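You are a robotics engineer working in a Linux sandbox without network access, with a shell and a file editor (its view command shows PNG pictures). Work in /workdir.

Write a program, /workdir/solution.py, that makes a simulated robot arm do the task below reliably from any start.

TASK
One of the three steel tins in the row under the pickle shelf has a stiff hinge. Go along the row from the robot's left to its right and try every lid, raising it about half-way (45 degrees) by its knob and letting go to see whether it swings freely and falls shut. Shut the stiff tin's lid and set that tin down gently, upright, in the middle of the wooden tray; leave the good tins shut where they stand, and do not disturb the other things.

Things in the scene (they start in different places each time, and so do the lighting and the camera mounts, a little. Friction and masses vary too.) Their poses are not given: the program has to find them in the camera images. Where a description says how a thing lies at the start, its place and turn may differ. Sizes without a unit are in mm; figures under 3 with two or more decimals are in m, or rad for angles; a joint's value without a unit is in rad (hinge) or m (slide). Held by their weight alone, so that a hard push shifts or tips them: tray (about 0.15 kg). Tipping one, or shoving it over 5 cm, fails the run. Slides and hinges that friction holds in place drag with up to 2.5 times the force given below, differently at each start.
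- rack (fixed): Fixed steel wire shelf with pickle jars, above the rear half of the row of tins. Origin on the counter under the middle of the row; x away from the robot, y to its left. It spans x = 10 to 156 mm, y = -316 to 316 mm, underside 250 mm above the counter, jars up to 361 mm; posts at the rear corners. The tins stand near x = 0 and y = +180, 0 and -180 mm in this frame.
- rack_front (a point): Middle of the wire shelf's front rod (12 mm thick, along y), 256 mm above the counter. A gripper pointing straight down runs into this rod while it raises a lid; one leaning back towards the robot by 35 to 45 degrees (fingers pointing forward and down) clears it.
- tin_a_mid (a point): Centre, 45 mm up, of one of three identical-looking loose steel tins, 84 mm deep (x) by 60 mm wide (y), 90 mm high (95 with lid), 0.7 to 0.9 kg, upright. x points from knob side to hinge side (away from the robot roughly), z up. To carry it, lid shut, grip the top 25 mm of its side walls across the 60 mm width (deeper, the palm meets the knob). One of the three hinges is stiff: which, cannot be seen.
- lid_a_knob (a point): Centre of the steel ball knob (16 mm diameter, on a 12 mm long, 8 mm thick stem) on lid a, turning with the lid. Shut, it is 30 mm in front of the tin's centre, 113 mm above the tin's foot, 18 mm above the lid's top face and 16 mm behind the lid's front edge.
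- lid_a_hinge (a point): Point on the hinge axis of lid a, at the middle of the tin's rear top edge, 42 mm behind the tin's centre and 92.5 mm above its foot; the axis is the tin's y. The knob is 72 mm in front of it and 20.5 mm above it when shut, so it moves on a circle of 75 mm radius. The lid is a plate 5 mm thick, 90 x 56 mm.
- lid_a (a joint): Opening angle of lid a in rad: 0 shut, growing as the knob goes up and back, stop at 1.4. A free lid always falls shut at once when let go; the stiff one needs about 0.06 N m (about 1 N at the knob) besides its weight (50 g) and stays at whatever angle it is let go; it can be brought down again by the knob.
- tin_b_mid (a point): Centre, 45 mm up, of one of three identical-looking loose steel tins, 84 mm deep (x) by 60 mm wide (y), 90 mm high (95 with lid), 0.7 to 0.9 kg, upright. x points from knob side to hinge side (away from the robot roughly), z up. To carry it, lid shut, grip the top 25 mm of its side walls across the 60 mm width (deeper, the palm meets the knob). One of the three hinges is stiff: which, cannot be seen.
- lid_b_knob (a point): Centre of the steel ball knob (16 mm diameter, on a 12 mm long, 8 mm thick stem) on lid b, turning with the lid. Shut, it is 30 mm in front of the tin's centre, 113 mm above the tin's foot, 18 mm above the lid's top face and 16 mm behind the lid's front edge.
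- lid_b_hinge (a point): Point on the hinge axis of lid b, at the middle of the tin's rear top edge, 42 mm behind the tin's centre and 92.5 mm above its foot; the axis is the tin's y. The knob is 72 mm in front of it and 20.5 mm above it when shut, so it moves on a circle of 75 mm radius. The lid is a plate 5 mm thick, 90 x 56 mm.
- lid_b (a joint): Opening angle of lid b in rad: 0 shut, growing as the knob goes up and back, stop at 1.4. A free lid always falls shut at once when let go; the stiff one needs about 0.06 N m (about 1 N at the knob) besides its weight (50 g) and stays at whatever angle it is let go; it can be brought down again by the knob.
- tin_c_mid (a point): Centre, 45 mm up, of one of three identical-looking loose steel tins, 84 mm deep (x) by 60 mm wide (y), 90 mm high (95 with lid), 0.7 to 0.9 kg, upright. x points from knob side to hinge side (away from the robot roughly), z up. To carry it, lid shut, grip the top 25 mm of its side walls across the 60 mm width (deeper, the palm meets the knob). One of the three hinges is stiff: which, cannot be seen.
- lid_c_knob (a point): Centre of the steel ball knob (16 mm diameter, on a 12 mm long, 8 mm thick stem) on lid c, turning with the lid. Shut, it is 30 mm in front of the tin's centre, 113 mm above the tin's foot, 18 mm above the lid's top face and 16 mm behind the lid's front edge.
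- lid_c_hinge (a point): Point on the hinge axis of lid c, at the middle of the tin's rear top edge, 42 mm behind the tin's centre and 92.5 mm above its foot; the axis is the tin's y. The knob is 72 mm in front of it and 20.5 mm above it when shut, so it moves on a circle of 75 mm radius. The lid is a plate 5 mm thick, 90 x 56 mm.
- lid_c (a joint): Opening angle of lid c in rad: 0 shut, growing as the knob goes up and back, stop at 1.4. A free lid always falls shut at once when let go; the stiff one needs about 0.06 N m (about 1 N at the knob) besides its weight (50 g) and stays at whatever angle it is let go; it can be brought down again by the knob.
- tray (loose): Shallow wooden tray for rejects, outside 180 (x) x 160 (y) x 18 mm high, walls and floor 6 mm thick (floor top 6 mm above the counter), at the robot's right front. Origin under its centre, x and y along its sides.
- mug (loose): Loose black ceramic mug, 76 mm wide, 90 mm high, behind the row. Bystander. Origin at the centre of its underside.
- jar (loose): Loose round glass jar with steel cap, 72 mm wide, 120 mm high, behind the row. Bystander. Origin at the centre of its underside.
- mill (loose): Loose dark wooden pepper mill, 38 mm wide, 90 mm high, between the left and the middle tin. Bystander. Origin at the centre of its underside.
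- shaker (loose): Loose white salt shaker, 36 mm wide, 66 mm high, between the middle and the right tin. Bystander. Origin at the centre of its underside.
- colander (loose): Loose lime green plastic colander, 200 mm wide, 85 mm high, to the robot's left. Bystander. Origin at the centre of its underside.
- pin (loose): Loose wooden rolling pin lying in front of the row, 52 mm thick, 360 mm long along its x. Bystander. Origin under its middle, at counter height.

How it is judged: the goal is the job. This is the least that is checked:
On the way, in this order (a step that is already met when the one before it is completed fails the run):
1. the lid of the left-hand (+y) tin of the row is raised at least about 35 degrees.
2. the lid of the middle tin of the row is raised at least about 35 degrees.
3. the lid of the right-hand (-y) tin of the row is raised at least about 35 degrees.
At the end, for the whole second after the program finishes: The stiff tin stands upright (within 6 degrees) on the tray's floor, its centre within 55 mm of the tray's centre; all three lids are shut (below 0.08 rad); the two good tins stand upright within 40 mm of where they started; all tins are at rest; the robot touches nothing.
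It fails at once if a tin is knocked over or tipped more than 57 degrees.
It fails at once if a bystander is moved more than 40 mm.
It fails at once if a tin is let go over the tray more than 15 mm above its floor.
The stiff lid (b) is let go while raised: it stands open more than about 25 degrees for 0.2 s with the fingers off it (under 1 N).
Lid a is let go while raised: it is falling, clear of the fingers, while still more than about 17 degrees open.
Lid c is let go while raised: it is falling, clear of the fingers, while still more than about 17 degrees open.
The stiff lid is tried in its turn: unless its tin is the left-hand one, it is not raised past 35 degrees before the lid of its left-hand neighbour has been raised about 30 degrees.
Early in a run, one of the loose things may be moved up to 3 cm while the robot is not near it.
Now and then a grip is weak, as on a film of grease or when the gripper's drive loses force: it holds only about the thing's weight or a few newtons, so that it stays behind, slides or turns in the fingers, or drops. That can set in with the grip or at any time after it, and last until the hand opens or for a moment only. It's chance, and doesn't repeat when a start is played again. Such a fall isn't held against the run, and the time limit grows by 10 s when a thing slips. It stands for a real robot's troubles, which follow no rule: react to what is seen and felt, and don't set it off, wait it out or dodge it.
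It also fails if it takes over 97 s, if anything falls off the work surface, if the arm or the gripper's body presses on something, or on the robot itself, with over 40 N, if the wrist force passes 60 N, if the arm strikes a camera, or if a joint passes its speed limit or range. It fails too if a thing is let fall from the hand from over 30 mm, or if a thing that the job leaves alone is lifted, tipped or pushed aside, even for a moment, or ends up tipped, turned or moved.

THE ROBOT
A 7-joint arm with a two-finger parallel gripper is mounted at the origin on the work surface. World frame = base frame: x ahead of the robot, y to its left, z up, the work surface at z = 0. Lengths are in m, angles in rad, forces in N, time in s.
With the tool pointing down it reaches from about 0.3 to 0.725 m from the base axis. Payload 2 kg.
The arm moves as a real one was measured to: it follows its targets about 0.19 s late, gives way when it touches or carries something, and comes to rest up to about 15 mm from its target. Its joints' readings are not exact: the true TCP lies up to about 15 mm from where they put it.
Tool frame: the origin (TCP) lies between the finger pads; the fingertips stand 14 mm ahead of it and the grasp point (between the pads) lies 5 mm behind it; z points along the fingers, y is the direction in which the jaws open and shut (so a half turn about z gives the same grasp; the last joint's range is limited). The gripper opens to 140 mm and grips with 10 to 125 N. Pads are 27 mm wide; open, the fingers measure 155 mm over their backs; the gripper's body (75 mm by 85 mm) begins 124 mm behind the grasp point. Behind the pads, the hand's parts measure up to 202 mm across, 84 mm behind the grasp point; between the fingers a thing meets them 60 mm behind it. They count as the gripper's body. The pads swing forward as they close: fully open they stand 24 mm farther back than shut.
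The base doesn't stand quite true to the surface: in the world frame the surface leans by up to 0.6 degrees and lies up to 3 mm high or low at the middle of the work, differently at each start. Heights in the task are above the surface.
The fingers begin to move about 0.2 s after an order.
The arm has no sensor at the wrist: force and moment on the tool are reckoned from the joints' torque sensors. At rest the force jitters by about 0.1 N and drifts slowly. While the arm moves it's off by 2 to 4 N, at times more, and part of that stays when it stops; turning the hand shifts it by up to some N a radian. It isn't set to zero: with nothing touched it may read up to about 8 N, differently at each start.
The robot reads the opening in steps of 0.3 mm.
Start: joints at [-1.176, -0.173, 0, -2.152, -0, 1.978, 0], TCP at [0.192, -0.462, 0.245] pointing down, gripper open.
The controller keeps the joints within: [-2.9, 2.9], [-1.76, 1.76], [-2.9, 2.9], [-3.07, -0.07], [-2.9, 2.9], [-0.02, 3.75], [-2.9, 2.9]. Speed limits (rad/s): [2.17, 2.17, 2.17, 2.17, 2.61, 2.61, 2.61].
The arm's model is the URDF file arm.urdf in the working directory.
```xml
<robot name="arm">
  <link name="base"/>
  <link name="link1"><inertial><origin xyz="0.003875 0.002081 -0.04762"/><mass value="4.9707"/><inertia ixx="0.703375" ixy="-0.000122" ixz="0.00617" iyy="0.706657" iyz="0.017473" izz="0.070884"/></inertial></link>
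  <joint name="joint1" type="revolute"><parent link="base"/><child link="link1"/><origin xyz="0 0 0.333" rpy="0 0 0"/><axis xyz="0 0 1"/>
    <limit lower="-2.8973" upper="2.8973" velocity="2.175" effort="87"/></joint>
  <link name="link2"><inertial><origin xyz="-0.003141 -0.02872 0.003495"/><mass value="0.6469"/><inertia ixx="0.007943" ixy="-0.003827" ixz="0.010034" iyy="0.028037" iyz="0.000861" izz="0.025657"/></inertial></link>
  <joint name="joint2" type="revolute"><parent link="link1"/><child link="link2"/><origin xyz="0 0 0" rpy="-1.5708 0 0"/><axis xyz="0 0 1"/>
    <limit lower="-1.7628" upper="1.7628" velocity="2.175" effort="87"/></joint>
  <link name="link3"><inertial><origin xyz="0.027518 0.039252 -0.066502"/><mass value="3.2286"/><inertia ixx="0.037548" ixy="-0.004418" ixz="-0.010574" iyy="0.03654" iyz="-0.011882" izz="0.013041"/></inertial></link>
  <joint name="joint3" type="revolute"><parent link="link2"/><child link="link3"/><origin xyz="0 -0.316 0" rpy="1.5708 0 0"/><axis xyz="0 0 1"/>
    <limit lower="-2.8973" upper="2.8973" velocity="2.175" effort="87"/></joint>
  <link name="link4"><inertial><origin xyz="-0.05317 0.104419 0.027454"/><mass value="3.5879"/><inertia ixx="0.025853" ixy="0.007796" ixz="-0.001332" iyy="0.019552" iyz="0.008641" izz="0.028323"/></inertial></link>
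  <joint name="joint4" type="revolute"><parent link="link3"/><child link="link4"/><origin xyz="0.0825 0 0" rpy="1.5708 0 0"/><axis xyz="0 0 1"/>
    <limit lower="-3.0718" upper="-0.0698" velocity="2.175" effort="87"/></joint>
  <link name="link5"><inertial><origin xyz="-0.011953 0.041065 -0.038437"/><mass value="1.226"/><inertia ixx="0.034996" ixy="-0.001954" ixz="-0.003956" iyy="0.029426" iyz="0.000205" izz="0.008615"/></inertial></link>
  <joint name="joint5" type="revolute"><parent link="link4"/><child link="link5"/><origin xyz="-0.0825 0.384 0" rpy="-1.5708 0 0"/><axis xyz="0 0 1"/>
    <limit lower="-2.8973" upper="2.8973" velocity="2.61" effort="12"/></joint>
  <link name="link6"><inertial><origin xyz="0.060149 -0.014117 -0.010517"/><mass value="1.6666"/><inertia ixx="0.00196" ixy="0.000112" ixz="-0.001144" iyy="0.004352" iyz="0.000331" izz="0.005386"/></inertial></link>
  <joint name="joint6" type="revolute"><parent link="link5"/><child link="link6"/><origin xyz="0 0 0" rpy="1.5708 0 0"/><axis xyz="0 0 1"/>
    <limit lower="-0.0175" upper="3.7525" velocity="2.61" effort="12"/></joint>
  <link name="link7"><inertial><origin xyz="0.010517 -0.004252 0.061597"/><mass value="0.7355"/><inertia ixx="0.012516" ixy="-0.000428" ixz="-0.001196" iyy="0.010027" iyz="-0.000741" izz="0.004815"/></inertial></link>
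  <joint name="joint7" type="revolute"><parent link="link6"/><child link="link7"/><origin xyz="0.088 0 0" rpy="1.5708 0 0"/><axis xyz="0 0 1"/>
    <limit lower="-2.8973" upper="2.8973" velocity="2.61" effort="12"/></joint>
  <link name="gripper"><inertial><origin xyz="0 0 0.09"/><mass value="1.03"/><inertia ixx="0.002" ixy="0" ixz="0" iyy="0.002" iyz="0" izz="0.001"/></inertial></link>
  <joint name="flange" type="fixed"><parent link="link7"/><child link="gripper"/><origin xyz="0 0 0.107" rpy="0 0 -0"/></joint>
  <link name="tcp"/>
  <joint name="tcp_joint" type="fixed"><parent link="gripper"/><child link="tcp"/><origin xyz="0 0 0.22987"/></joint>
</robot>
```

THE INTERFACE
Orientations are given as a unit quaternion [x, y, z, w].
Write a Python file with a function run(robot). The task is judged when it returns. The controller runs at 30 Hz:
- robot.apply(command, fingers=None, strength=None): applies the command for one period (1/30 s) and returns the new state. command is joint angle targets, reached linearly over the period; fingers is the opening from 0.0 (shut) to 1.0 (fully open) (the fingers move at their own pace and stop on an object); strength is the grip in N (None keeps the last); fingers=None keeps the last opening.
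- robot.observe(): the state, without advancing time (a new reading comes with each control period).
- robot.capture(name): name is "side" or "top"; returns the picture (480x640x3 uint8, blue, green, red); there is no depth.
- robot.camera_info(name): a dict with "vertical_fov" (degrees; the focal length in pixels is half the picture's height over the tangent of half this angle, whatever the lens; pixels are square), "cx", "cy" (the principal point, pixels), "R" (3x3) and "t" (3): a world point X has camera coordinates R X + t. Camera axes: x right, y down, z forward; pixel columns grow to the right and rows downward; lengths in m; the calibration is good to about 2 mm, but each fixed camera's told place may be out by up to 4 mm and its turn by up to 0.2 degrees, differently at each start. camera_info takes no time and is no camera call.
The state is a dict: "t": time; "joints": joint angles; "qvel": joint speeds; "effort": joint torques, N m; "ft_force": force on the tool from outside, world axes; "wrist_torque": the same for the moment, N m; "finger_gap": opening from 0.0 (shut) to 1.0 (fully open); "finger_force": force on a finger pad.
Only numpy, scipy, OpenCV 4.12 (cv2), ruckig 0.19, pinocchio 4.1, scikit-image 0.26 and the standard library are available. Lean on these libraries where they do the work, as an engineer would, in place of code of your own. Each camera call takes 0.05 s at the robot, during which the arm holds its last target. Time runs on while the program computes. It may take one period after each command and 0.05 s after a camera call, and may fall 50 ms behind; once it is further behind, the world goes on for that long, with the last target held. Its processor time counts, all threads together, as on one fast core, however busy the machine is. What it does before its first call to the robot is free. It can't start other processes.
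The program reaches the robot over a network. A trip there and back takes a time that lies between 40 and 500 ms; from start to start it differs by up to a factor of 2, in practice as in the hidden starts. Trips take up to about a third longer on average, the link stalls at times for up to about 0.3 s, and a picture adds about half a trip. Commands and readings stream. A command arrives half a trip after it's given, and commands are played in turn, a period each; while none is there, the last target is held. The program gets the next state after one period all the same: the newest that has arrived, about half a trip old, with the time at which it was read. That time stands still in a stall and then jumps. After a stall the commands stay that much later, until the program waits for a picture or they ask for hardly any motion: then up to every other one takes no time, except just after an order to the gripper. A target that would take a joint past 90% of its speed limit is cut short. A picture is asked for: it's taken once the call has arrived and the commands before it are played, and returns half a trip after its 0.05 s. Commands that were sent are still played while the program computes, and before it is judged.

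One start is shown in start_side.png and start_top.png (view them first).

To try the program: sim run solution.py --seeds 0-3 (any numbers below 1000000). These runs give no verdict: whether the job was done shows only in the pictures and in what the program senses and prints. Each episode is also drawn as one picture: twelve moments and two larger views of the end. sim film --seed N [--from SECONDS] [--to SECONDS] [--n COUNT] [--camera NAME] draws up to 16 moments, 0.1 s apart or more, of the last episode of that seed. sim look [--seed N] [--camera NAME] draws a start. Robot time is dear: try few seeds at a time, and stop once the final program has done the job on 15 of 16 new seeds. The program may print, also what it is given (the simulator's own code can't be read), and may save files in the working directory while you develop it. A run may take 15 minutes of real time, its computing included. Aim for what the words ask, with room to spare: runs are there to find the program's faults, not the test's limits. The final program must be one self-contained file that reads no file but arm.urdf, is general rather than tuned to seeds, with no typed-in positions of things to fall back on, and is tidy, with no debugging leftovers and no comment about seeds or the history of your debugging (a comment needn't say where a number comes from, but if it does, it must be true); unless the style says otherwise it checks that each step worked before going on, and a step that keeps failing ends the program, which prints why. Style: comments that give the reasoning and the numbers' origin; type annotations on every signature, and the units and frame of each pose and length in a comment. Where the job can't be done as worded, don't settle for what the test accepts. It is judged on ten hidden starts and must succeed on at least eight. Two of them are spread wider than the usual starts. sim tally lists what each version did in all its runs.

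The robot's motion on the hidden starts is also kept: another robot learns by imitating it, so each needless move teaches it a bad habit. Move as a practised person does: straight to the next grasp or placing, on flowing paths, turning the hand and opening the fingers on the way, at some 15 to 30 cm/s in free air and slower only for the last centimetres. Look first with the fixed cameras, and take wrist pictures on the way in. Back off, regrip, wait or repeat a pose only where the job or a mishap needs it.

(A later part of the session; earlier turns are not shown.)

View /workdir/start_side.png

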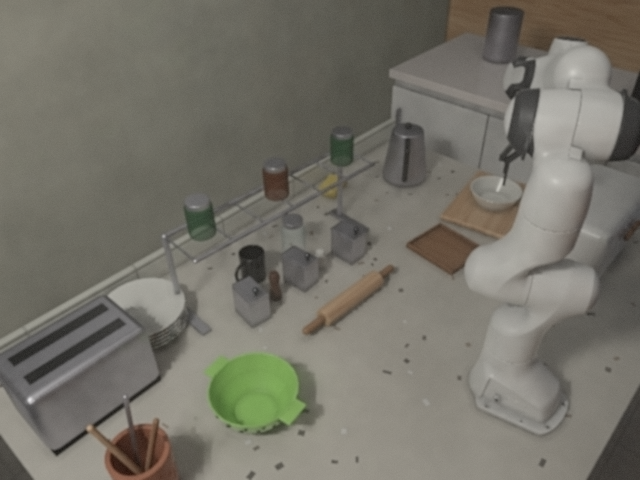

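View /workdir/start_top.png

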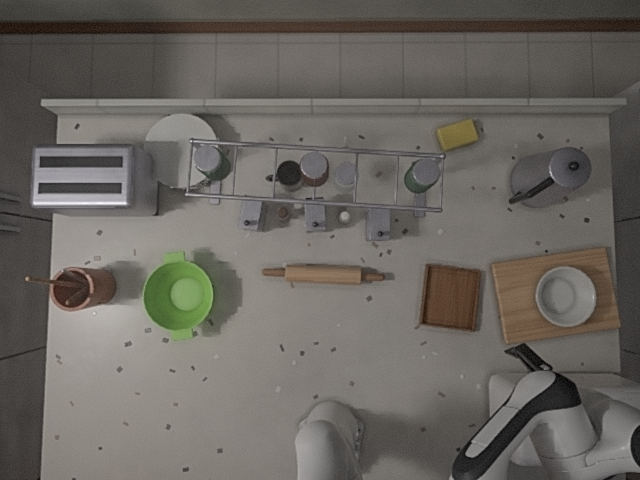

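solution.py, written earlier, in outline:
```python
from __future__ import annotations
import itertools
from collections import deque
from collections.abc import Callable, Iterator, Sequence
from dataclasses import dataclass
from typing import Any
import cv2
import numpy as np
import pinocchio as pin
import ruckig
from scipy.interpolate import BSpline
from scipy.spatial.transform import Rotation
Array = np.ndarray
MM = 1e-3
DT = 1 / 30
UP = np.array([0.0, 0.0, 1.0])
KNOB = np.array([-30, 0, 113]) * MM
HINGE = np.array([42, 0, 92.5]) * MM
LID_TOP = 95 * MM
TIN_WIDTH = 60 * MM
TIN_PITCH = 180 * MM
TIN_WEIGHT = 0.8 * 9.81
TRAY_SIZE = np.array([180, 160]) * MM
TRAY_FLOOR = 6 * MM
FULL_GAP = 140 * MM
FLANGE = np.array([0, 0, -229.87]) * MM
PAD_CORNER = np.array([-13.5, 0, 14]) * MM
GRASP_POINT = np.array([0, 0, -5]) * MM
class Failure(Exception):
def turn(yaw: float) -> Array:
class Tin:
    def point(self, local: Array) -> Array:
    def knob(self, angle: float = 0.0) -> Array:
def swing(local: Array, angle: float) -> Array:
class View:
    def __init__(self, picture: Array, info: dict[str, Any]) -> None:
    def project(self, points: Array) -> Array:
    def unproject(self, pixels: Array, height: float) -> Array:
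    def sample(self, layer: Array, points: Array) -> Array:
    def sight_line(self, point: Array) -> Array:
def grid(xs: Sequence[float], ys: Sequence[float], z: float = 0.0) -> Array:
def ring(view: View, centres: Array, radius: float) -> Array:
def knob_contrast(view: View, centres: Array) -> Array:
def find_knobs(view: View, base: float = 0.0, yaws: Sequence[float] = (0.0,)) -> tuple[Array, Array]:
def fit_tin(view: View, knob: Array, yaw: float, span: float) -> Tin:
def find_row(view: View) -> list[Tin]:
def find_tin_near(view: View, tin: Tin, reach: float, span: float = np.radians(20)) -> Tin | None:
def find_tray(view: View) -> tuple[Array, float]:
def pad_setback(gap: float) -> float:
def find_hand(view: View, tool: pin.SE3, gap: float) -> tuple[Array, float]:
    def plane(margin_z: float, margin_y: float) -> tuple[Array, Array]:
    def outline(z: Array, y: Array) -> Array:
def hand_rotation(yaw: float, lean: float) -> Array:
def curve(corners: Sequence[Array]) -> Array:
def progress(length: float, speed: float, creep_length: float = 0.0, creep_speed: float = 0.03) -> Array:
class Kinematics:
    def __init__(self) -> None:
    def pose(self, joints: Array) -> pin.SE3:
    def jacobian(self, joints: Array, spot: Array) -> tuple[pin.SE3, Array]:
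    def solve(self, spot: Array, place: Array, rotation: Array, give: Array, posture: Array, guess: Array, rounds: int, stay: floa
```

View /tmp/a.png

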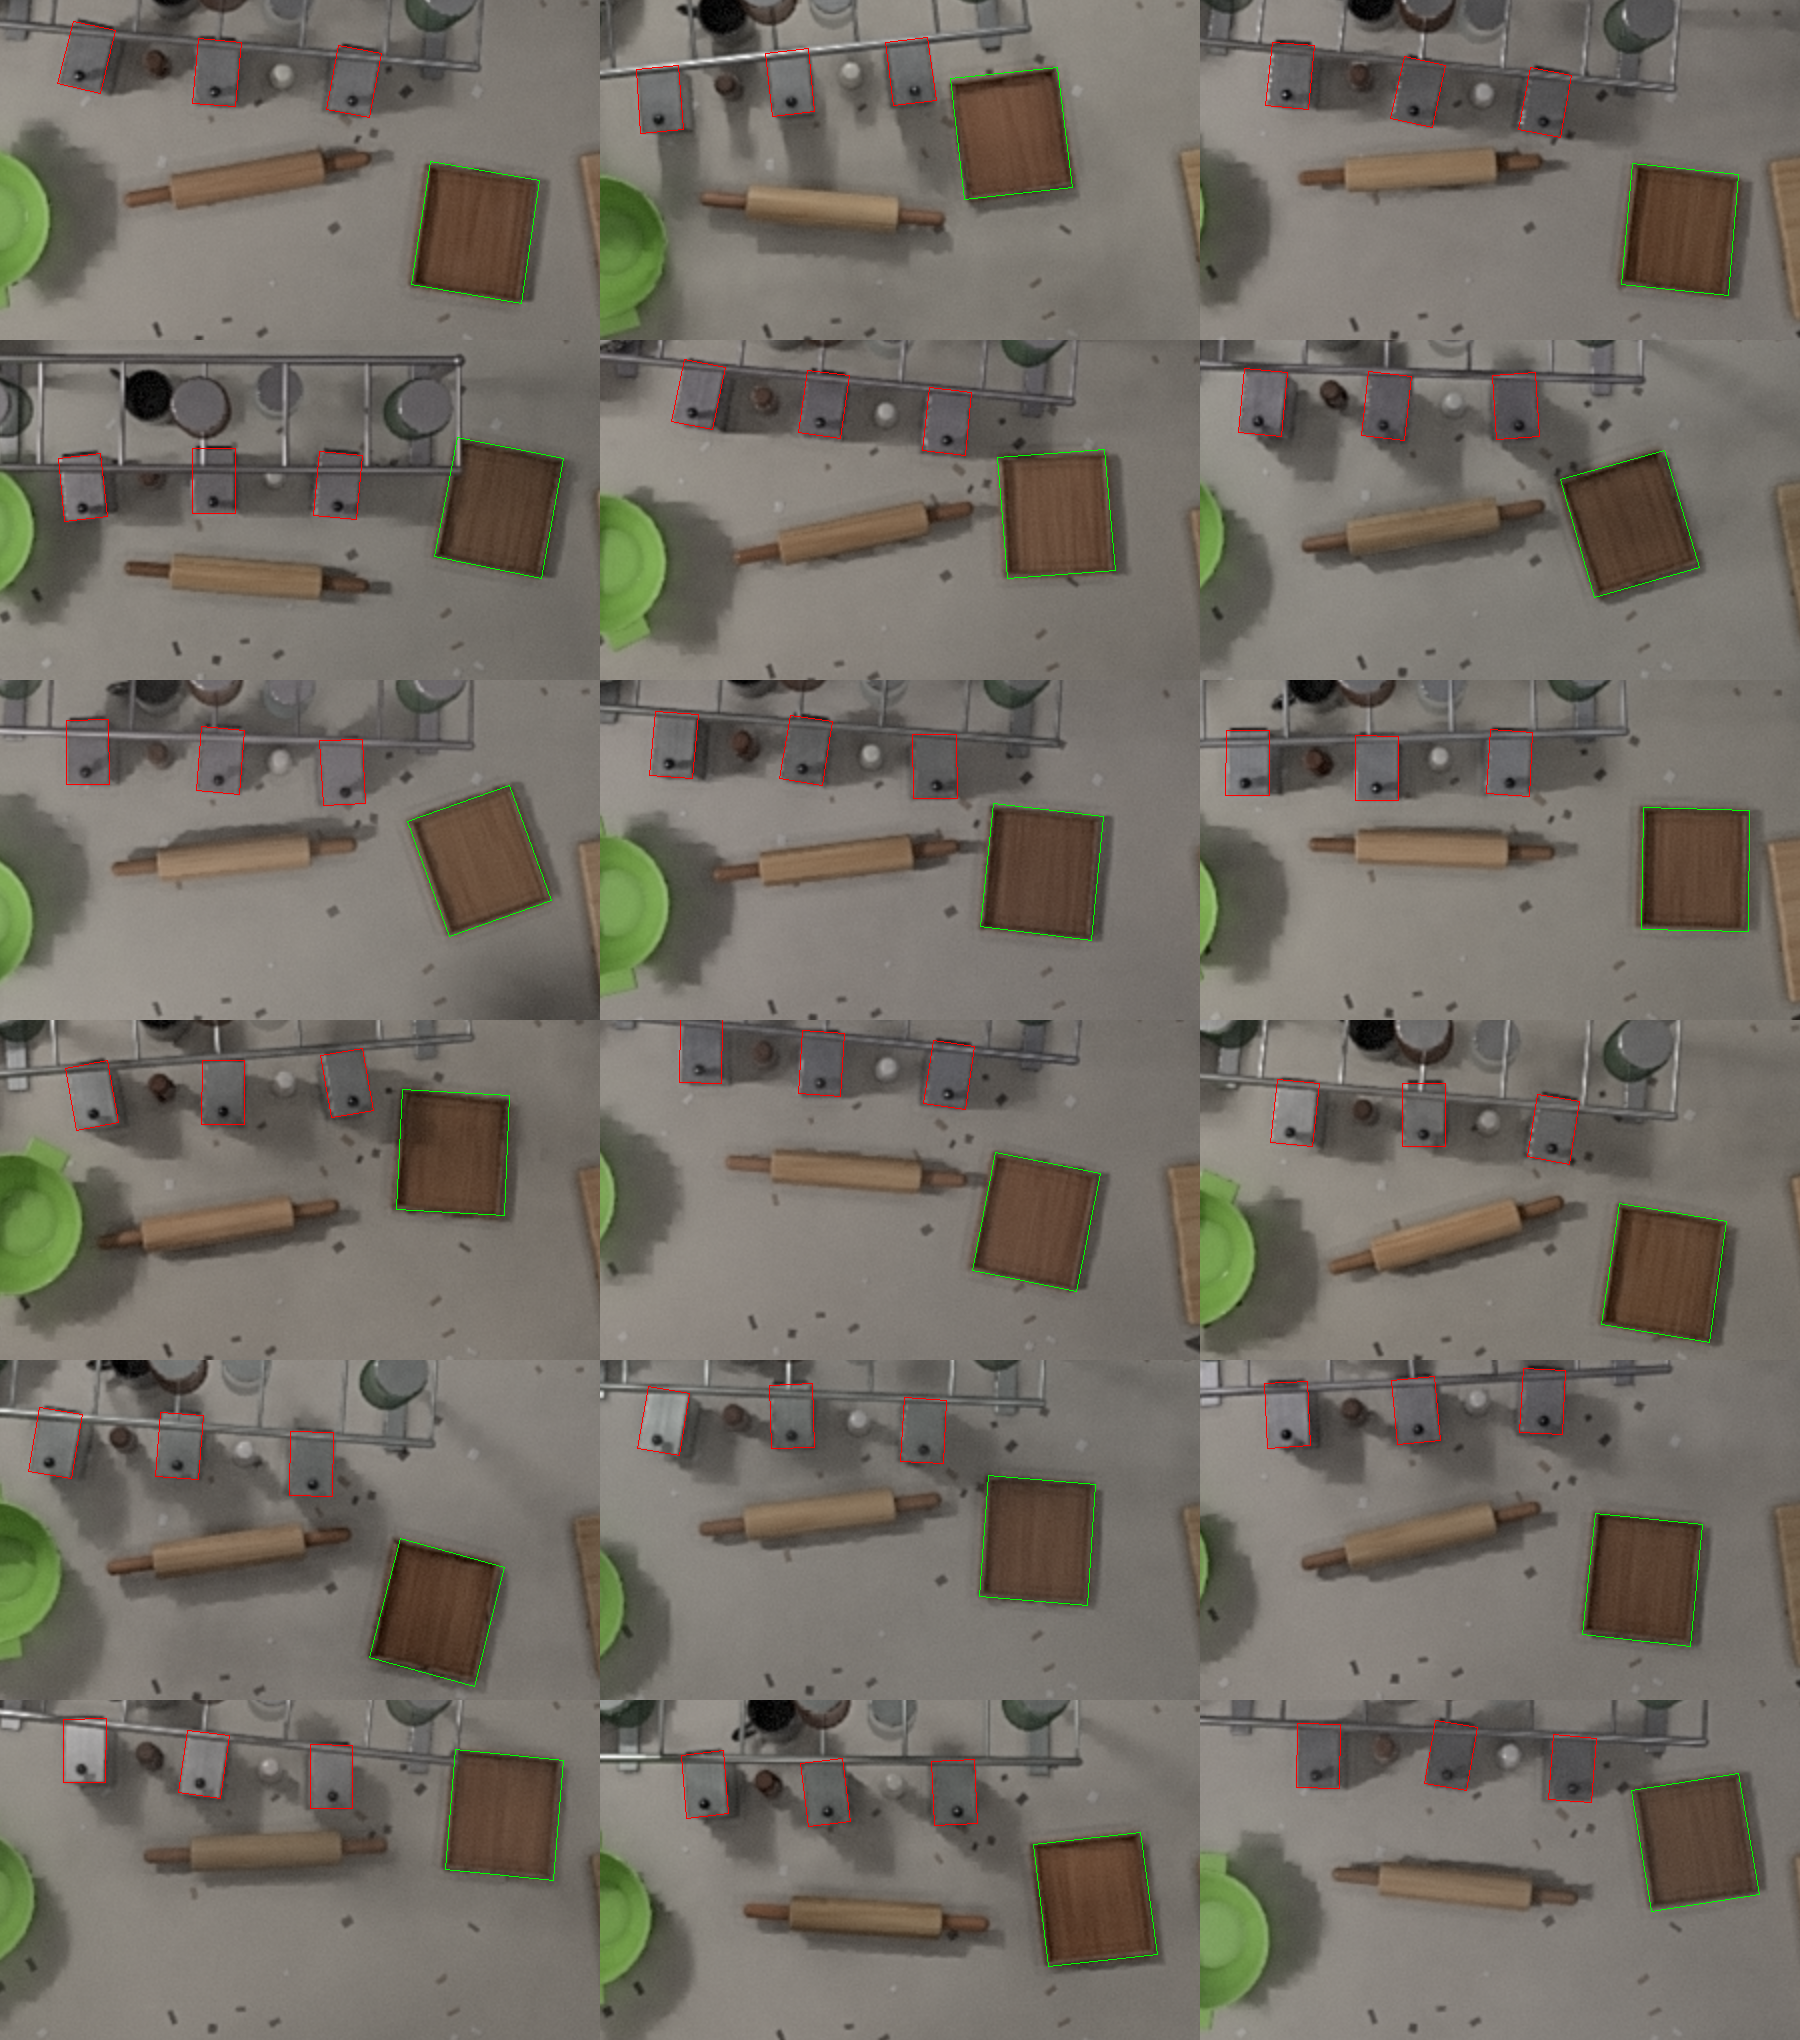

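```bash
cd /workdir; cat >> solution.py <<'E'


JOINT_STIFFNESS = np.array([40, 30, 50, 25, 35, 25, 10.0])
JOINT_DAMPING = np.array([5.9, 8.0, 7.3, 6.1, 4.2, 2.8, 1.4])
FLANGE_STIFFNESS = np.repeat([380.0, 15.0], 3)
FLANGE_DAMPING = np.repeat([39.0, 2.3], 3)
ROTOR_INERTIA = np.array([0.28, 0.37, 0.27, 0.25, 0.14, 0.09, 0.06])
FRICTION = np.array([0.8, 1.0, 0.52, 0.92, 1.17, 0.6, 0.4])
BIAS = np.array([0.19, -0.72, 0.19, 0.44, 0.07, 0.14, 0.06])


class Arm:
    def __init__(self, robot: Any) -> None:
        self.kin = Kinematics()
        self.robot = robot
        self.state = robot.observe()
        self.joints = np.array(self.state["joints"])
        self.command = self.joints.copy()
        self.sliding = np.zeros(7)
        self.trim = np.zeros(3)
        self.load = 0.0
        self.trail: deque[Array] = deque([self.kin.pose(self.joints).translation] * 16, maxlen=16)
        self.handover: Array | None = None
        self.opening, self.strength = FULL_GAP, 10.0

    @property
    def tool(self) -> pin.SE3:
        return self.kin.pose(np.asarray(self.state["joints"]))

    @property
    def aim(self) -> pin.SE3:
        return self.kin.pose(self.joints)

    @property
    def gap(self) -> float:
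        return self.state["finger_gap"] * FULL_GAP

    def look(self, camera: str = "top") -> View:
        picture = self.robot.capture(camera)
        self.state = self.robot.observe()
        return View(picture, self.robot.camera_info(camera))

    def stray(self) -> Array:
        trail = np.array(self.trail)[:-2]
        legs = np.diff(trail, axis=0)
        gaps = trail[:-1] - self.tool.translation
        gaps += legs * np.clip(-(gaps * legs).sum(axis=1) / ((legs ** 2).sum(axis=1) + 1e-12), 0, 1)[:, None]
        return gaps[np.linalg.norm(gaps, axis=1).argmin()]

    def step(self, joints: Array, speed: Array, acceleration: Array, free: bool) -> None:
        kin = self.kin
        inertia = pin.crba(kin.model, kin.data, joints) + np.diag(ROTOR_INERTIA)
        flange = kin.jacobian(joints, FLANGE)[1]
        tool, tcp = kin.jacobian(joints, np.zeros(3))
        tcp = tcp[:3]
        stiffness = np.diag(JOINT_STIFFNESS) + flange.T * FLANGE_STIFFNESS @ flange
        damping = np.diag(JOINT_DAMPING) + flange.T * FLANGE_DAMPING @ flange
        self.sliding = np.clip(self.sliding + np.clip((speed + 2 * DT * acceleration) * DT / 0.0005, -0.6, 0.6), -1, 1)
        self.trail.append(tool.translation)
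        if free:
            gain = 2.0 * np.exp(-(np.linalg.norm(self.trail[-5] - self.trail[-6]) / DT / 0.12) ** 2)
            self.trim += gain * DT * np.linalg.solve(tcp @ np.linalg.solve(stiffness, tcp.T), self.stray())
            self.trim = np.clip(self.trim, -4, 4)
        torque = FRICTION * self.sliding + BIAS + damping @ speed + inertia @ acceleration + tcp.T @ (self.trim + self.load * UP)
        command = joints + np.linalg.solve(stiffness, torque)
        self.handover = 0.6 * (self.command - command if self.handover is None else self.handover)
        self.joints, self.command = joints, command + self.handover
        self.state = self.robot.apply(self.command, self.opening / FULL_GAP, self.strength)

    def follow(self, plan: Array, free: bool = True, until: Callable[[], bool] = lambda: False) -> bool:
        speeds = np.gradient(np.pad(plan, ((1, 1), (0, 0)), "edge"), DT, axis=0)
        accelerations = np.gradient(speeds, DT, axis=0)
        for joints, speed, acceleration in zip(plan[1:], speeds[2:-1], accelerations[2:-1]):
            self.step(joints, speed, acceleration, free)
            if until():
                return True
        return False

    def hold(self, seconds: float, free: bool = False, until: Callable[[], bool] = lambda: False) -> bool:
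        return self.follow(np.tile(self.joints, (round(seconds / DT) + 1, 1)), free, until)

    def relax(self) -> None:
        self.joints = np.clip(self.state["joints"], self.kin.low, self.kin.high)
        self.sliding[:] = 0
        self.handover = None
        self.trail.extend([self.aim.translation] * len(self.trail))

    def plan(self, spot: Array, path: Array, rotation: Array, give: Array, speed: float, creep: float = 0.0, turn_span: tuple[float, float] = (0, 1), tidy: float = 0.0) -> Array:
        length = np.linalg.norm(np.diff(path, axis=0), axis=1).sum()
        return self.kin.plan(self.joints, spot, path, rotation, give, progress(length, speed, creep), turn_span, tidy)

    def feeler(self, height: float, spot: Array) -> Callable[[], bool]:
        forces: deque[float] = deque(maxlen=20)
        def touching() -> bool:
            forces.append(self.state["ft_force"][2] )
            if self.tool.act(spot)[2] > height:
                return False
            lag = self.tool.translation[2] - self.trail[-5][2]
            return lag > 3 * MM and forces[-1] - np.median(list(forces)[:10]) > 1.5
        return touching


# ---------------------------------------------------------------- the job

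LOOSE_LEAN = np.array([0.015, 0.05, 0.015])
FIRM_LEAN = np.array([0.015, 0.012, 0.015])
KNOB_GAP = 40 * MM
TIN_GAP = 78 * MM
LOOK_LEAN, PINCH_LEAN, RAISED_LEAN, CARRY_LEAN = np.radians([35, 33, 39, 30])
RAISED = np.radians(47)


class Job:
    def __init__(self, robot: Any) -> None:
        self.arm = Arm(robot)
        self.offset = np.zeros(3)
        self.pinch_spot = np.zeros(3)
        self.angle = 0.0

    def here(self, spot: Array) -> Array:
        return self.arm.aim.act(spot) + self.offset

    def route(self, spot: Array, corners: Sequence[Array]) -> Array:
        return curve([self.here(spot), *corners]) - self.offset

    def hover(self, tin: Tin, gap: float, via: Sequence[Array] = ()) -> tuple[Tin, View]:
        arm = self.arm
        arm.opening = gap
        for _ in range(3):
            place = tin.point(np.array([-70 * MM, 0, LID_TOP + 40 * MM]))
            arm.follow(arm.plan(PAD_CORNER, self.route(PAD_CORNER, [*via, place]), hand_rotation(tin.yaw, LOOK_LEAN), LOOSE_LEAN, 0.3, tidy=0.5))
            arm.hold(0.07, True)
            view = arm.look()
            tool = arm.tool
            tool.translation = tool.translation + self.offset
            shift, match = find_hand(view, tool, arm.gap)
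            seen = find_tin_near(view, tin, 45 * MM)
            print("hover", arm.state["t"], shift * 1e3, match, (seen.foot - tin.foot) * 1e3, np.degrees(seen.yaw - tin.yaw))
            self.offset += shift
            return seen, view

    def touch_lid(self, tin: Tin, view: View) -> None:
        arm = self.arm
        target = tin.point(np.array([KNOB[0] - 3 * MM, 0, LID_TOP]))
        up = view.sight_line(target)
        path = self.route(PAD_CORNER, [target + 34 * MM * up, target + 20 * MM * up, target - 28 * MM * up])
        plan = arm.plan(PAD_CORNER, path, hand_rotation(tin.yaw, PINCH_LEAN), LOOSE_LEAN, 0.12, 42 * MM, (0, 0.6))
        if not arm.follow(plan, until=arm.feeler(target[2] + 22 * MM - self.offset[2], PAD_CORNER)):
            raise Failure("the fingertips never met the lid")
        corner = arm.tool.act(PAD_CORNER) + self.offset
        self.offset += up * (target[2] - corner[2])
        print("touch", arm.state["t"], self.offset * 1e3, (arm.tool.act(PAD_CORNER) + self.offset - target) * 1e3)
        arm.relax()
        arm.opening = 0.0
        arm.follow(arm.plan(PAD_CORNER, self.route(PAD_CORNER, [target + 2.5 * MM * UP]), arm.aim.rotation, LOOSE_LEAN, 0.05), False)
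        self.pinch_spot = arm.aim.actInv(tin.knob() - self.offset)
        self.angle = 0.0

    def grip(self, strength: float) -> float:
        arm = self.arm
        arm.opening, arm.strength = 0.0, strength
        arm.hold(1.2, until=lambda: arm.state["finger_force"] > 0.5 * strength or arm.gap < 5 * MM)
        arm.hold(0.07)
        print("grip", arm.state["t"], arm.gap, arm.state["finger_force"])
        return arm.gap

    def release(self, gap: float) -> None:
        arm = self.arm
        arm.relax()
        arm.opening = gap
        arm.hold(1.5, until=lambda: arm.gap > gap - 5 * MM)

    def knob_angle(self, tin: Tin) -> float:
        knob = (self.arm.tool.act(self.pinch_spot) + self.offset - tin.foot) @ turn(tin.yaw) - HINGE
        shut = KNOB - HINGE
        return float(np.arctan2(knob[2], -knob[0]) - np.arctan2(shut[2], -shut[0]))

    def swing_to(self, tin: Tin, angle: float, creep: float = 0.0, until: Callable[[], bool] = lambda: False) -> bool:
        arm = self.arm
        path = np.array([tin.knob(a) for a in np.linspace(self.angle, angle, 40)])
        path += (self.here(self.pinch_spot) - path[0]) * np.linspace(1, 0, 40)[:, None]
        lean = np.interp(angle, [0, RAISED], [PINCH_LEAN, RAISED_LEAN])
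        self.angle = angle
        return arm.follow(arm.plan(self.pinch_spot, path - self.offset, hand_rotation(tin.yaw, lean), LOOSE_LEAN, 0.08, creep), False, until)

    def try_lid(self, tin: Tin, view: View) -> bool:
        arm = self.arm
        self.touch_lid(tin, view)
        self.grip(10)
        self.swing_to(tin, RAISED)
        arm.hold(0.13)
        print("raised", arm.state["t"], np.degrees(self.knob_angle(tin)), arm.gap)
        arm.look(), arm.look("side")
        self.angle = self.knob_angle(tin)
        self.release(KNOB_GAP)
        arm.hold(0.2)
        arm.look(), arm.look("side")
        stiff = self.grip(10) > 10 * MM
        if stiff:
            self.swing_to(tin, np.radians(-12), 22 * MM, lambda: self.knob_angle(tin) < np.radians(0.5))
            print("shut", arm.state["t"], np.degrees(self.knob_angle(tin)), arm.gap)
            self.release(KNOB_GAP)
            arm.look(), arm.look("side")
        return stiff

    def way_out(self) -> list[Array]:
        here = self.here(PAD_CORNER)
        if here[2] > LID_TOP + 30 * MM:
            return []
        return [here + 55 * MM * UP - 25 * MM * self.arm.aim.rotation[:, 2]]

    def carry(self, tin: Tin, view: View, row: list[Tin], tray: tuple[Array, float]) -> None:
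        arm = self.arm
        spot = GRASP_POINT - [0, 0, pad_setback(TIN_WIDTH)]
        target = tin.point(np.array([0, 0, 78 * MM]))
        rotation = hand_rotation(tin.yaw, CARRY_LEAN)
        arm.follow(arm.plan(spot, self.route(spot, [target - 45 * MM * rotation[:, 2], target]), rotation, LOOSE_LEAN, 0.12, 8 * MM, (0, 0.6)))
        arm.hold(0.1, True)
        print("at tin", (arm.tool.act(spot) + self.offset - target) * 1e3)
        self.grip(70)
        arm.relax()
        foot = arm.tool.actInv(tin.foot - self.offset)
        centre, yaw = tray
        yaw = tin.yaw + (yaw - tin.yaw + np.pi / 4) % (np.pi / 2) - np.pi / 4
        rotation = turn(yaw - tin.yaw) @ arm.tool.rotation
        height = 110 * MM
        back = -turn(tin.yaw)[:, 0]
        lane = tin.foot + 125 * MM * back + height * UP
        corners = [tin.foot + height * UP + 20 * MM * back, lane]
        last = row[-1].point(np.array([-125 * MM, -90 * MM, height]))
        if centre[0] > last[0]:
            corners.append(last)
        corners += [centre + height * UP, centre + 30 * MM * UP, centre - 30 * MM * UP]
        arm.load = TIN_WEIGHT
        arm.handover = None
        plan = arm.plan(foot, self.route(foot, corners), rotation, FIRM_LEAN, 0.22, 50 * MM, (0.2, 0.8), 0.5)
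        feel = arm.feeler(centre[2] + 25 * MM - self.offset[2], foot)
        start = arm.state["t"]
        done = arm.follow(plan, until=lambda: feel() and arm.state["t"] > start + 1.5)
        print("placed", done, arm.state["t"], (arm.tool.act(foot) + self.offset - centre) * 1e3, arm.gap)
        arm.load = 0.0
        self.release(90 * MM)
        here = self.here(spot)
        arm.follow(arm.plan(spot, self.route(spot, [here - 100 * MM * arm.aim.rotation[:, 2]]), arm.aim.rotation, LOOSE_LEAN, 0.2))
        view = arm.look()
        arm.look("side")
        final = find_tin_near(view, Tin(centre, yaw), 60 * MM)
        print("final", final and ((final.foot - centre) * 1e3, np.degrees(final.yaw - yaw)), [((find_tin_near(view, t, 0.04) or t).foot - t.foot).round(4) * 1e3 for t in row])

    def run(self) -> None:
        view = self.arm.look()
        row = find_row(view)
        stiff, offsets = [], []
        for index, tin in enumerate(row):
            via = self.way_out()
            row[index], view = self.hover(tin, KNOB_GAP, via)
            if index == 0:
                tray = find_tray(view)
            stiff.append(self.try_lid(row[index], view))
            offsets.append(self.offset.copy())
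        print(stiff)
        index = stiff.index(True)
        via = self.way_out()
        self.offset = offsets[index]
        tin, view = self.hover(row[index], TIN_GAP, via)
        self.carry(tin, view, row, tray)


def run(robot: Any) -> None:
    try:
        Job(robot).run()
    except Failure as failure:
        print(f"Stopped: {failure}.")
E
cat > dev/wrap.py <<'E'

_run = run
def run(robot):
    import pickle, hashlib, traceback
    np.set_printoptions(precision=1, suppress=True, linewidth=200)
    log, pics = [], []
    holder = {}
    init = Arm.__init__
    def spy(self, r):
        holder['arm'] = self; init(self, r)
    Arm.__init__ = spy
    class P:
        def observe(s): return robot.observe()
        def camera_info(s, n): return robot.camera_info(n)
        def capture(s, n):
            im = robot.capture(n); pics.append((n, im, robot.observe(), len(log))); return im
        def apply(s, c, f=None, st=None):
            r = robot.apply(c, f, st); a = holder['arm']
            log.append(dict(cmd=np.array(c), ref=a.joints.copy(), f=f, trim=a.trim.copy(), load=a.load, **r)); return r
    try: _run(P())
    except Exception: print(traceback.format_exc())
    name = 'data/run_%s.pkl' % hashlib.md5(pics[0][1].tobytes()).hexdigest()[:6]
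    pickle.dump(dict(log=log, pics=pics, top=robot.camera_info('top'), side=robot.camera_info('side')), open(name, 'wb'))
    print(name)
E
cat > dev/go.sh <<'E'
#!/bin/bash
cd /workdir; cat ${2:-solution.py} dev/wrap.py > dev/logged.py; sim run dev/logged.py --seeds $1 | tee /tmp/last.txt
python - <<'P'
import re,os
for m in re.finditer(r'seed (\d+):.*?(data/run_\w+.pkl)',open('/tmp/last.txt').read(),re.S): os.rename(m[2],'data/r%s.pkl'%m[1])
P
E
chmod +x dev/go.sh
cat > dev/t2.py <<'E'
import sys,time; sys.path[:0]=['dev','.']
from solution import *
np.set_printoptions(precision=2,suppress=True,linewidth=200)
K=Kinematics(); rng=np.random.default_rng(0)
def plan(q,spot,c,R,give,sp,creep=0,span=(0,1),tidy=0):
    path=c if len(c)>20 else curve([K.pose(q).act(spot),*c]); L=np.linalg.norm(np.diff(path,axis=0),axis=1).sum()
    t0=time.process_time(); P=K.plan(q,spot,path,R,give,progress(L,sp,creep),span,tidy); t0=time.process_time()-t0
    T=K.pose(P[-1]); e=np.degrees(R.T@pin.log3(R@T.rotation.T))
    return P[-1],[np.abs(np.diff(P,axis=0)).max()*30,np.abs(np.diff(P,2,axis=0)).max()*900,np.abs(P[-1]-P[0]).max(),abs(e[0]),e[1],abs(e[2]),P[:,3].min(),P[:,5].max(),np.abs(P[:,[4,6]]).max(),t0,len(P)/30]
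import collections; S=collections.defaultdict(list)
x0,x1=map(float,sys.argv[1:3])
for n in range(80):
    c=np.array([rng.uniform(x0,x1),rng.uniform(0.02,0.13),0]); ry=rng.uniform(-.1,.1)
    row=[Tin(c+turn(ry)@[0,y,0],ry+rng.uniform(-.15,.15)) for y in (.18,0,-.18)]
    q=np.array([-1.176, -0.173, 0, -2.152, -0, 1.978, 0])
    hv=lambda t:t.point(np.array([-.07,0,.135]))
    for i,t in enumerate(row):
        q,s=plan(q,PAD_CORNER,[hv(t)],hand_rotation(t.yaw,LOOK_LEAN),LOOSE_LEAN,.3,tidy=.5); S['hover%d'%i].append(s)
        g=t.point(np.array([-.033,0,.095]))
        q,s=plan(q,PAD_CORNER,[g+.034*UP,g+.02*UP,g],hand_rotation(t.yaw,PINCH_LEAN),LOOSE_LEAN,.12,.014,(0,.6)); S['down%d'%i].append(s)
        sp=K.pose(q).actInv(t.knob())
        q,s=plan(q,sp,np.array([t.knob(a) for a in np.linspace(0,RAISED,40)]),hand_rotation(t.yaw,RAISED_LEAN),LOOSE_LEAN,.08); S['arc%d'%i].append(s)
    t=row[rng.integers(3)]
    q,s=plan(q,PAD_CORNER,[hv(t)],hand_rotation(t.yaw,LOOK_LEAN),LOOSE_LEAN,.3,tidy=.5); S['hoverT'].append(s)
    g=t.point(np.array([0,0,.078])); R=hand_rotation(t.yaw,CARRY_LEAN)
    q,s=plan(q,GRASP_POINT,[g-.045*R[:,2],g],R,LOOSE_LEAN,.12,.008,(0,.6)); S['tin'].append(s)
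    T=K.pose(q); ft=T.actInv(t.foot); ce=np.array([rng.uniform(.32,.53),rng.uniform(-.37,-.22),0]); b=-turn(t.yaw)[:,0]
    q,s=plan(q,ft,[t.foot+.11*UP+.02*b,t.foot+.11*UP+.125*b,ce+.11*UP,ce+.03*UP,ce-.02*UP],turn(rng.uniform(-.35,.35)-t.yaw)@T.rotation,FIRM_LEAN,.22,.05,(.2,.8),.5); S['carry'].append(s)
print('        vmax amax dq yawerr leanerr rollerr q4 q6 q57 cpu T')
for k,v in S.items(): v=np.array(v); print('%7s'%k,np.median(v,0),np.where(np.arange(11)==6,v.min(0),v.max(0)),v[:,4].min().round(1))
E
export OMP_NUM_THREADS=1; python dev/t2.py 0.53 0.63; python dev/t2.py 0.45 0.50;python dev/t2.py 0.63 0.72
```

```text
        vmax amax dq yawerr leanerr rollerr q4 q6 q57 cpu T
 hover0 [ 0.96  2.72  1.22  0.01  0.95  0.02 -2.88  2.99  0.58  0.02  3.33] [ 17.52 484.48   2.51   0.49   1.05   0.1   -3.     3.68   2.51   0.04   3.6 ] -5.1
  down0 [ 0.95  9.22  0.47  0.11 -0.57  0.01 -2.66  3.08  0.59  0.01  1.4 ] [ 1.76 16.01  0.84  0.89  5.64  0.02 -2.92  3.68  2.56  0.01  1.4 ] -3.6
   arc0 [ 0.27  1.79  0.07  0.01  0.03  0.   -2.56  3.1   0.58  0.01  1.13] [ 0.47  3.12  0.2   0.34  4.32  0.02 -2.8   3.68  2.61  0.01  1.13] -1.8
 hover1 [ 1.97  4.72  1.19  0.15  0.34  0.   -2.85  3.16  0.59  0.01  1.43] [ 2.62  8.91  1.51  0.27  2.79  0.02 -3.    3.68  2.61  0.01  1.43] -1.4
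  down1 [ 0.51  7.18  0.26  0.42  0.95  0.01 -2.85  3.21  0.31  0.01  1.4 ] [ 1.4  11.75  0.77  2.91  5.38  0.11 -3.    3.68  1.71  0.01  1.4 ] -4.4
   arc1 [ 0.19  1.24  0.07  0.17  0.5   0.   -2.73  3.25  0.31  0.01  1.13] [ 0.51  3.62  0.21  0.72  4.26  0.01 -2.9   3.68  1.68  0.01  1.13] -3.5
 hover2 [ 1.38  3.87  0.94  0.12  1.1   0.01 -2.81  3.26  0.63  0.01  1.4 ] [ 2.86 44.52  1.5   0.24  2.81  0.04 -3.    3.68  1.67  0.03  1.43] -2.2
  down2 [ 0.48  6.95  0.24  0.27  2.5   0.01 -2.8   3.1   0.7   0.01  1.4 ] [ 1.32 12.91  0.63  0.75  5.03  0.03 -3.    3.68  1.63  0.01  1.4 ] -2.4
   arc2 [ 0.19  1.14  0.1   0.14  2.21  0.   -2.65  3.12  0.76  0.01  1.13] [ 0.35  2.3   0.18  0.38  3.81  0.02 -2.89  3.39  1.63  0.02  1.13] -1.4
 hoverT [ 1.33  3.02  0.9   0.11  0.26  0.01 -2.82  3.19  0.79  0.01  1.4 ] [ 3.53 38.62  2.26  0.25  2.76  0.03 -3.    3.57  1.61  0.02  2.  ] -5.5
    tin [ 0.68  6.49  0.51  0.65  0.92  0.02 -2.79  3.14  0.58  0.01  1.57] [ 1.69 14.79  1.3   2.4   7.44  0.13 -3.    3.57  1.6   0.01  1.57] -5.6
  carry [ 1.66 17.04  1.63  0.07  0.09  0.04 -2.88  3.15  1.56  0.04  5.1 ] [ 24.   714.34   3.61  19.53   5.66   1.32  -3.     3.73   2.26   0.06   6.07] -3.1
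        vmax amax dq yawerr leanerr rollerr q4 q6 q57 cpu T
 hover0 [ 1.02  8.13  1.13  0.02  1.01  0.02 -3.    2.87  0.64  0.03  3.2 ] [ 1.2  15.06  1.38  0.11  3.16  0.03 -3.    3.05  1.    0.04  3.43] 0.9
  down0 [ 0.64  6.43  0.32  0.07  0.8   0.   -2.87  3.04  0.65  0.01  1.4 ] [ 0.79  7.66  0.4   0.3   1.83  0.01 -3.    3.2   1.01  0.01  1.4 ] -0.2
   arc0 [ 0.19  1.29  0.07  0.01  0.15  0.   -2.8   3.07  0.65  0.01  1.13] [ 0.23  1.57  0.09  0.07  0.56  0.01 -2.95  3.25  1.02  0.01  1.13] 0.0
 hover1 [ 1.84  4.52  1.12  0.12  5.51  0.02 -3.    3.07  1.12  0.01  1.43] [ 2.5   6.66  1.52  0.3  10.06  0.52 -3.    3.25  1.29  0.02  1.43] 0.3
  down1 [ 0.69  5.6   0.37  0.09  2.67  0.03 -3.    2.86  1.31  0.01  1.4 ] [ 0.83  7.62  0.4   0.18  3.5   0.05 -3.    3.1   1.68  0.01  1.4 ] 0.8
   arc1 [ 0.19  1.2   0.09  0.07  1.25  0.02 -2.91  2.91  1.43  0.01  1.13] [ 0.21  1.33  0.13  0.15  2.8   0.02 -3.    3.17  1.75  0.01  1.13] 0.2
 hover2 [ 0.95  2.91  0.65  0.05  2.62  0.03 -3.    2.91  1.43  0.01  1.4 ] [ 2.43 13.12  1.54  0.31 10.03  0.4  -3.    3.17  1.75  0.02  1.43] 0.7
  down2 [ 0.58  5.35  0.3   0.03  2.33  0.03 -3.    2.85  1.42  0.01  1.4 ] [ 0.82  7.86  0.39  0.07  3.26  0.04 -3.    3.06  1.69  0.01  1.4 ] 1.2
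   arc2 [ 0.17  1.1   0.1   0.01  1.43  0.01 -2.87  2.85  1.49  0.01  1.13] [ 0.22  1.81  0.13  0.08  2.7   0.02 -3.    3.08  1.76  0.01  1.13] 0.2
 hoverT [ 1.3   3.13  0.88  0.07  2.49  0.02 -3.    2.87  1.49  0.01  1.4 ] [ 2.27 20.6   1.95  0.26  8.9   0.52 -3.    3.09  1.76  0.02  2.  ] 0.3
    tin [ 0.74  4.63  0.62  0.14  2.06  0.03 -3.    2.97  1.25  0.01  1.57] [ 1.26 13.25  0.99  3.7   4.08  0.07 -3.    3.28  1.84  0.02  1.57] 0.3
  carry [ 1.11 19.29  1.1   0.05  0.07  0.03 -3.    2.99  1.68  0.04  5.02] [ 21.24 584.71   3.5    9.91   0.54   1.6   -3.01   3.36   2.05   0.07   6.1 ] -3.3
        vmax amax dq yawerr leanerr rollerr q4 q6 q57 cpu T
 hover0 [ 1.23  3.52  1.79  0.04  0.58  0.01 -2.7   2.98  0.64  0.03  3.48] [ 18.74 611.76   2.83   0.99   2.17   0.25  -3.     3.68   2.83   0.05   3.73] -7.6
  down0 [ 0.72  7.7   0.34  0.22 -0.47  0.02 -2.37  3.01  0.53  0.01  1.4 ] [ 1.94 12.84  0.83  1.93  5.77  0.18 -2.65  3.68  2.83  0.01  1.4 ] -6.8
   arc0 [ 0.18  1.14  0.06  0.02  0.02  0.   -2.24  3.02  0.51  0.01  1.13] [ 0.37  2.41  0.2   0.72  4.11  0.21 -2.53  3.68  2.83  0.01  1.13] -5.7
 hover1 [ 1.67  4.79  0.77  0.09  0.34  0.01 -2.56  3.14  0.61  0.01  1.43] [  7.09 221.81   1.43   0.94   2.79   0.04  -2.75   3.68   2.83   0.02   1.43] -6.4
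  down1 [ 1.37  9.56  0.63  0.76  1.23  0.02 -2.56  3.14  0.61  0.01  1.4 ] [ 3.84 57.84  1.07  3.44  6.72  0.1  -2.75  3.68  1.75  0.02  1.4 ] -8.3
   arc1 [ 0.22  1.45  0.09  0.13  0.7   0.01 -2.37  3.12  0.66  0.01  1.13] [ 0.5   3.4   0.27  0.71  4.51  0.04 -2.65  3.68  1.75  0.02  1.13] -5.9
 hover2 [ 1.26  3.17  0.66  0.08  1.02  0.01 -2.52  3.15  0.84  0.01  1.4 ] [ 12.46 403.41   1.72   0.42   2.93   0.37  -2.73   3.68   2.14   0.01   1.43] -6.5
  down2 [ 0.58  6.73  0.29  0.26  0.17  0.01 -2.52  3.13  0.83  0.01  1.4 ] [ 3.19 38.5   0.98  2.87  5.75  0.07 -2.73  3.68  2.23  0.02  1.4 ] -5.5
   arc2 [ 0.16  1.02  0.07  0.04  0.39  0.01 -2.39  3.12  0.84  0.01  1.13] [ 0.42  2.79  0.19  0.5   3.08  0.03 -2.63  3.68  2.26  0.01  1.13] -4.0
 hoverT [ 1.12  3.03  0.78  0.07  0.27  0.01 -2.52  3.17  0.96  0.01  1.4 ] [  6.59 184.91   2.14   0.99   2.07   0.05  -2.71   3.68   2.26   0.02   2.  ] -7.1
    tin [ 0.63  4.88  0.45  0.33  0.63  0.02 -2.48  3.09  0.92  0.01  1.57] [ 2.6  18.91  1.15  1.32  5.89  0.07 -2.71  3.68  2.37  0.02  1.6 ] -8.8
  carry [ 1.96 31.36  1.53  0.08  0.07  0.04 -2.71  3.01  1.69  0.04  5.22] [ 24.   762.38   3.56  15.68   5.69   1.88  -3.04   3.78   2.96   0.06   6.1 ] -3.5
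```

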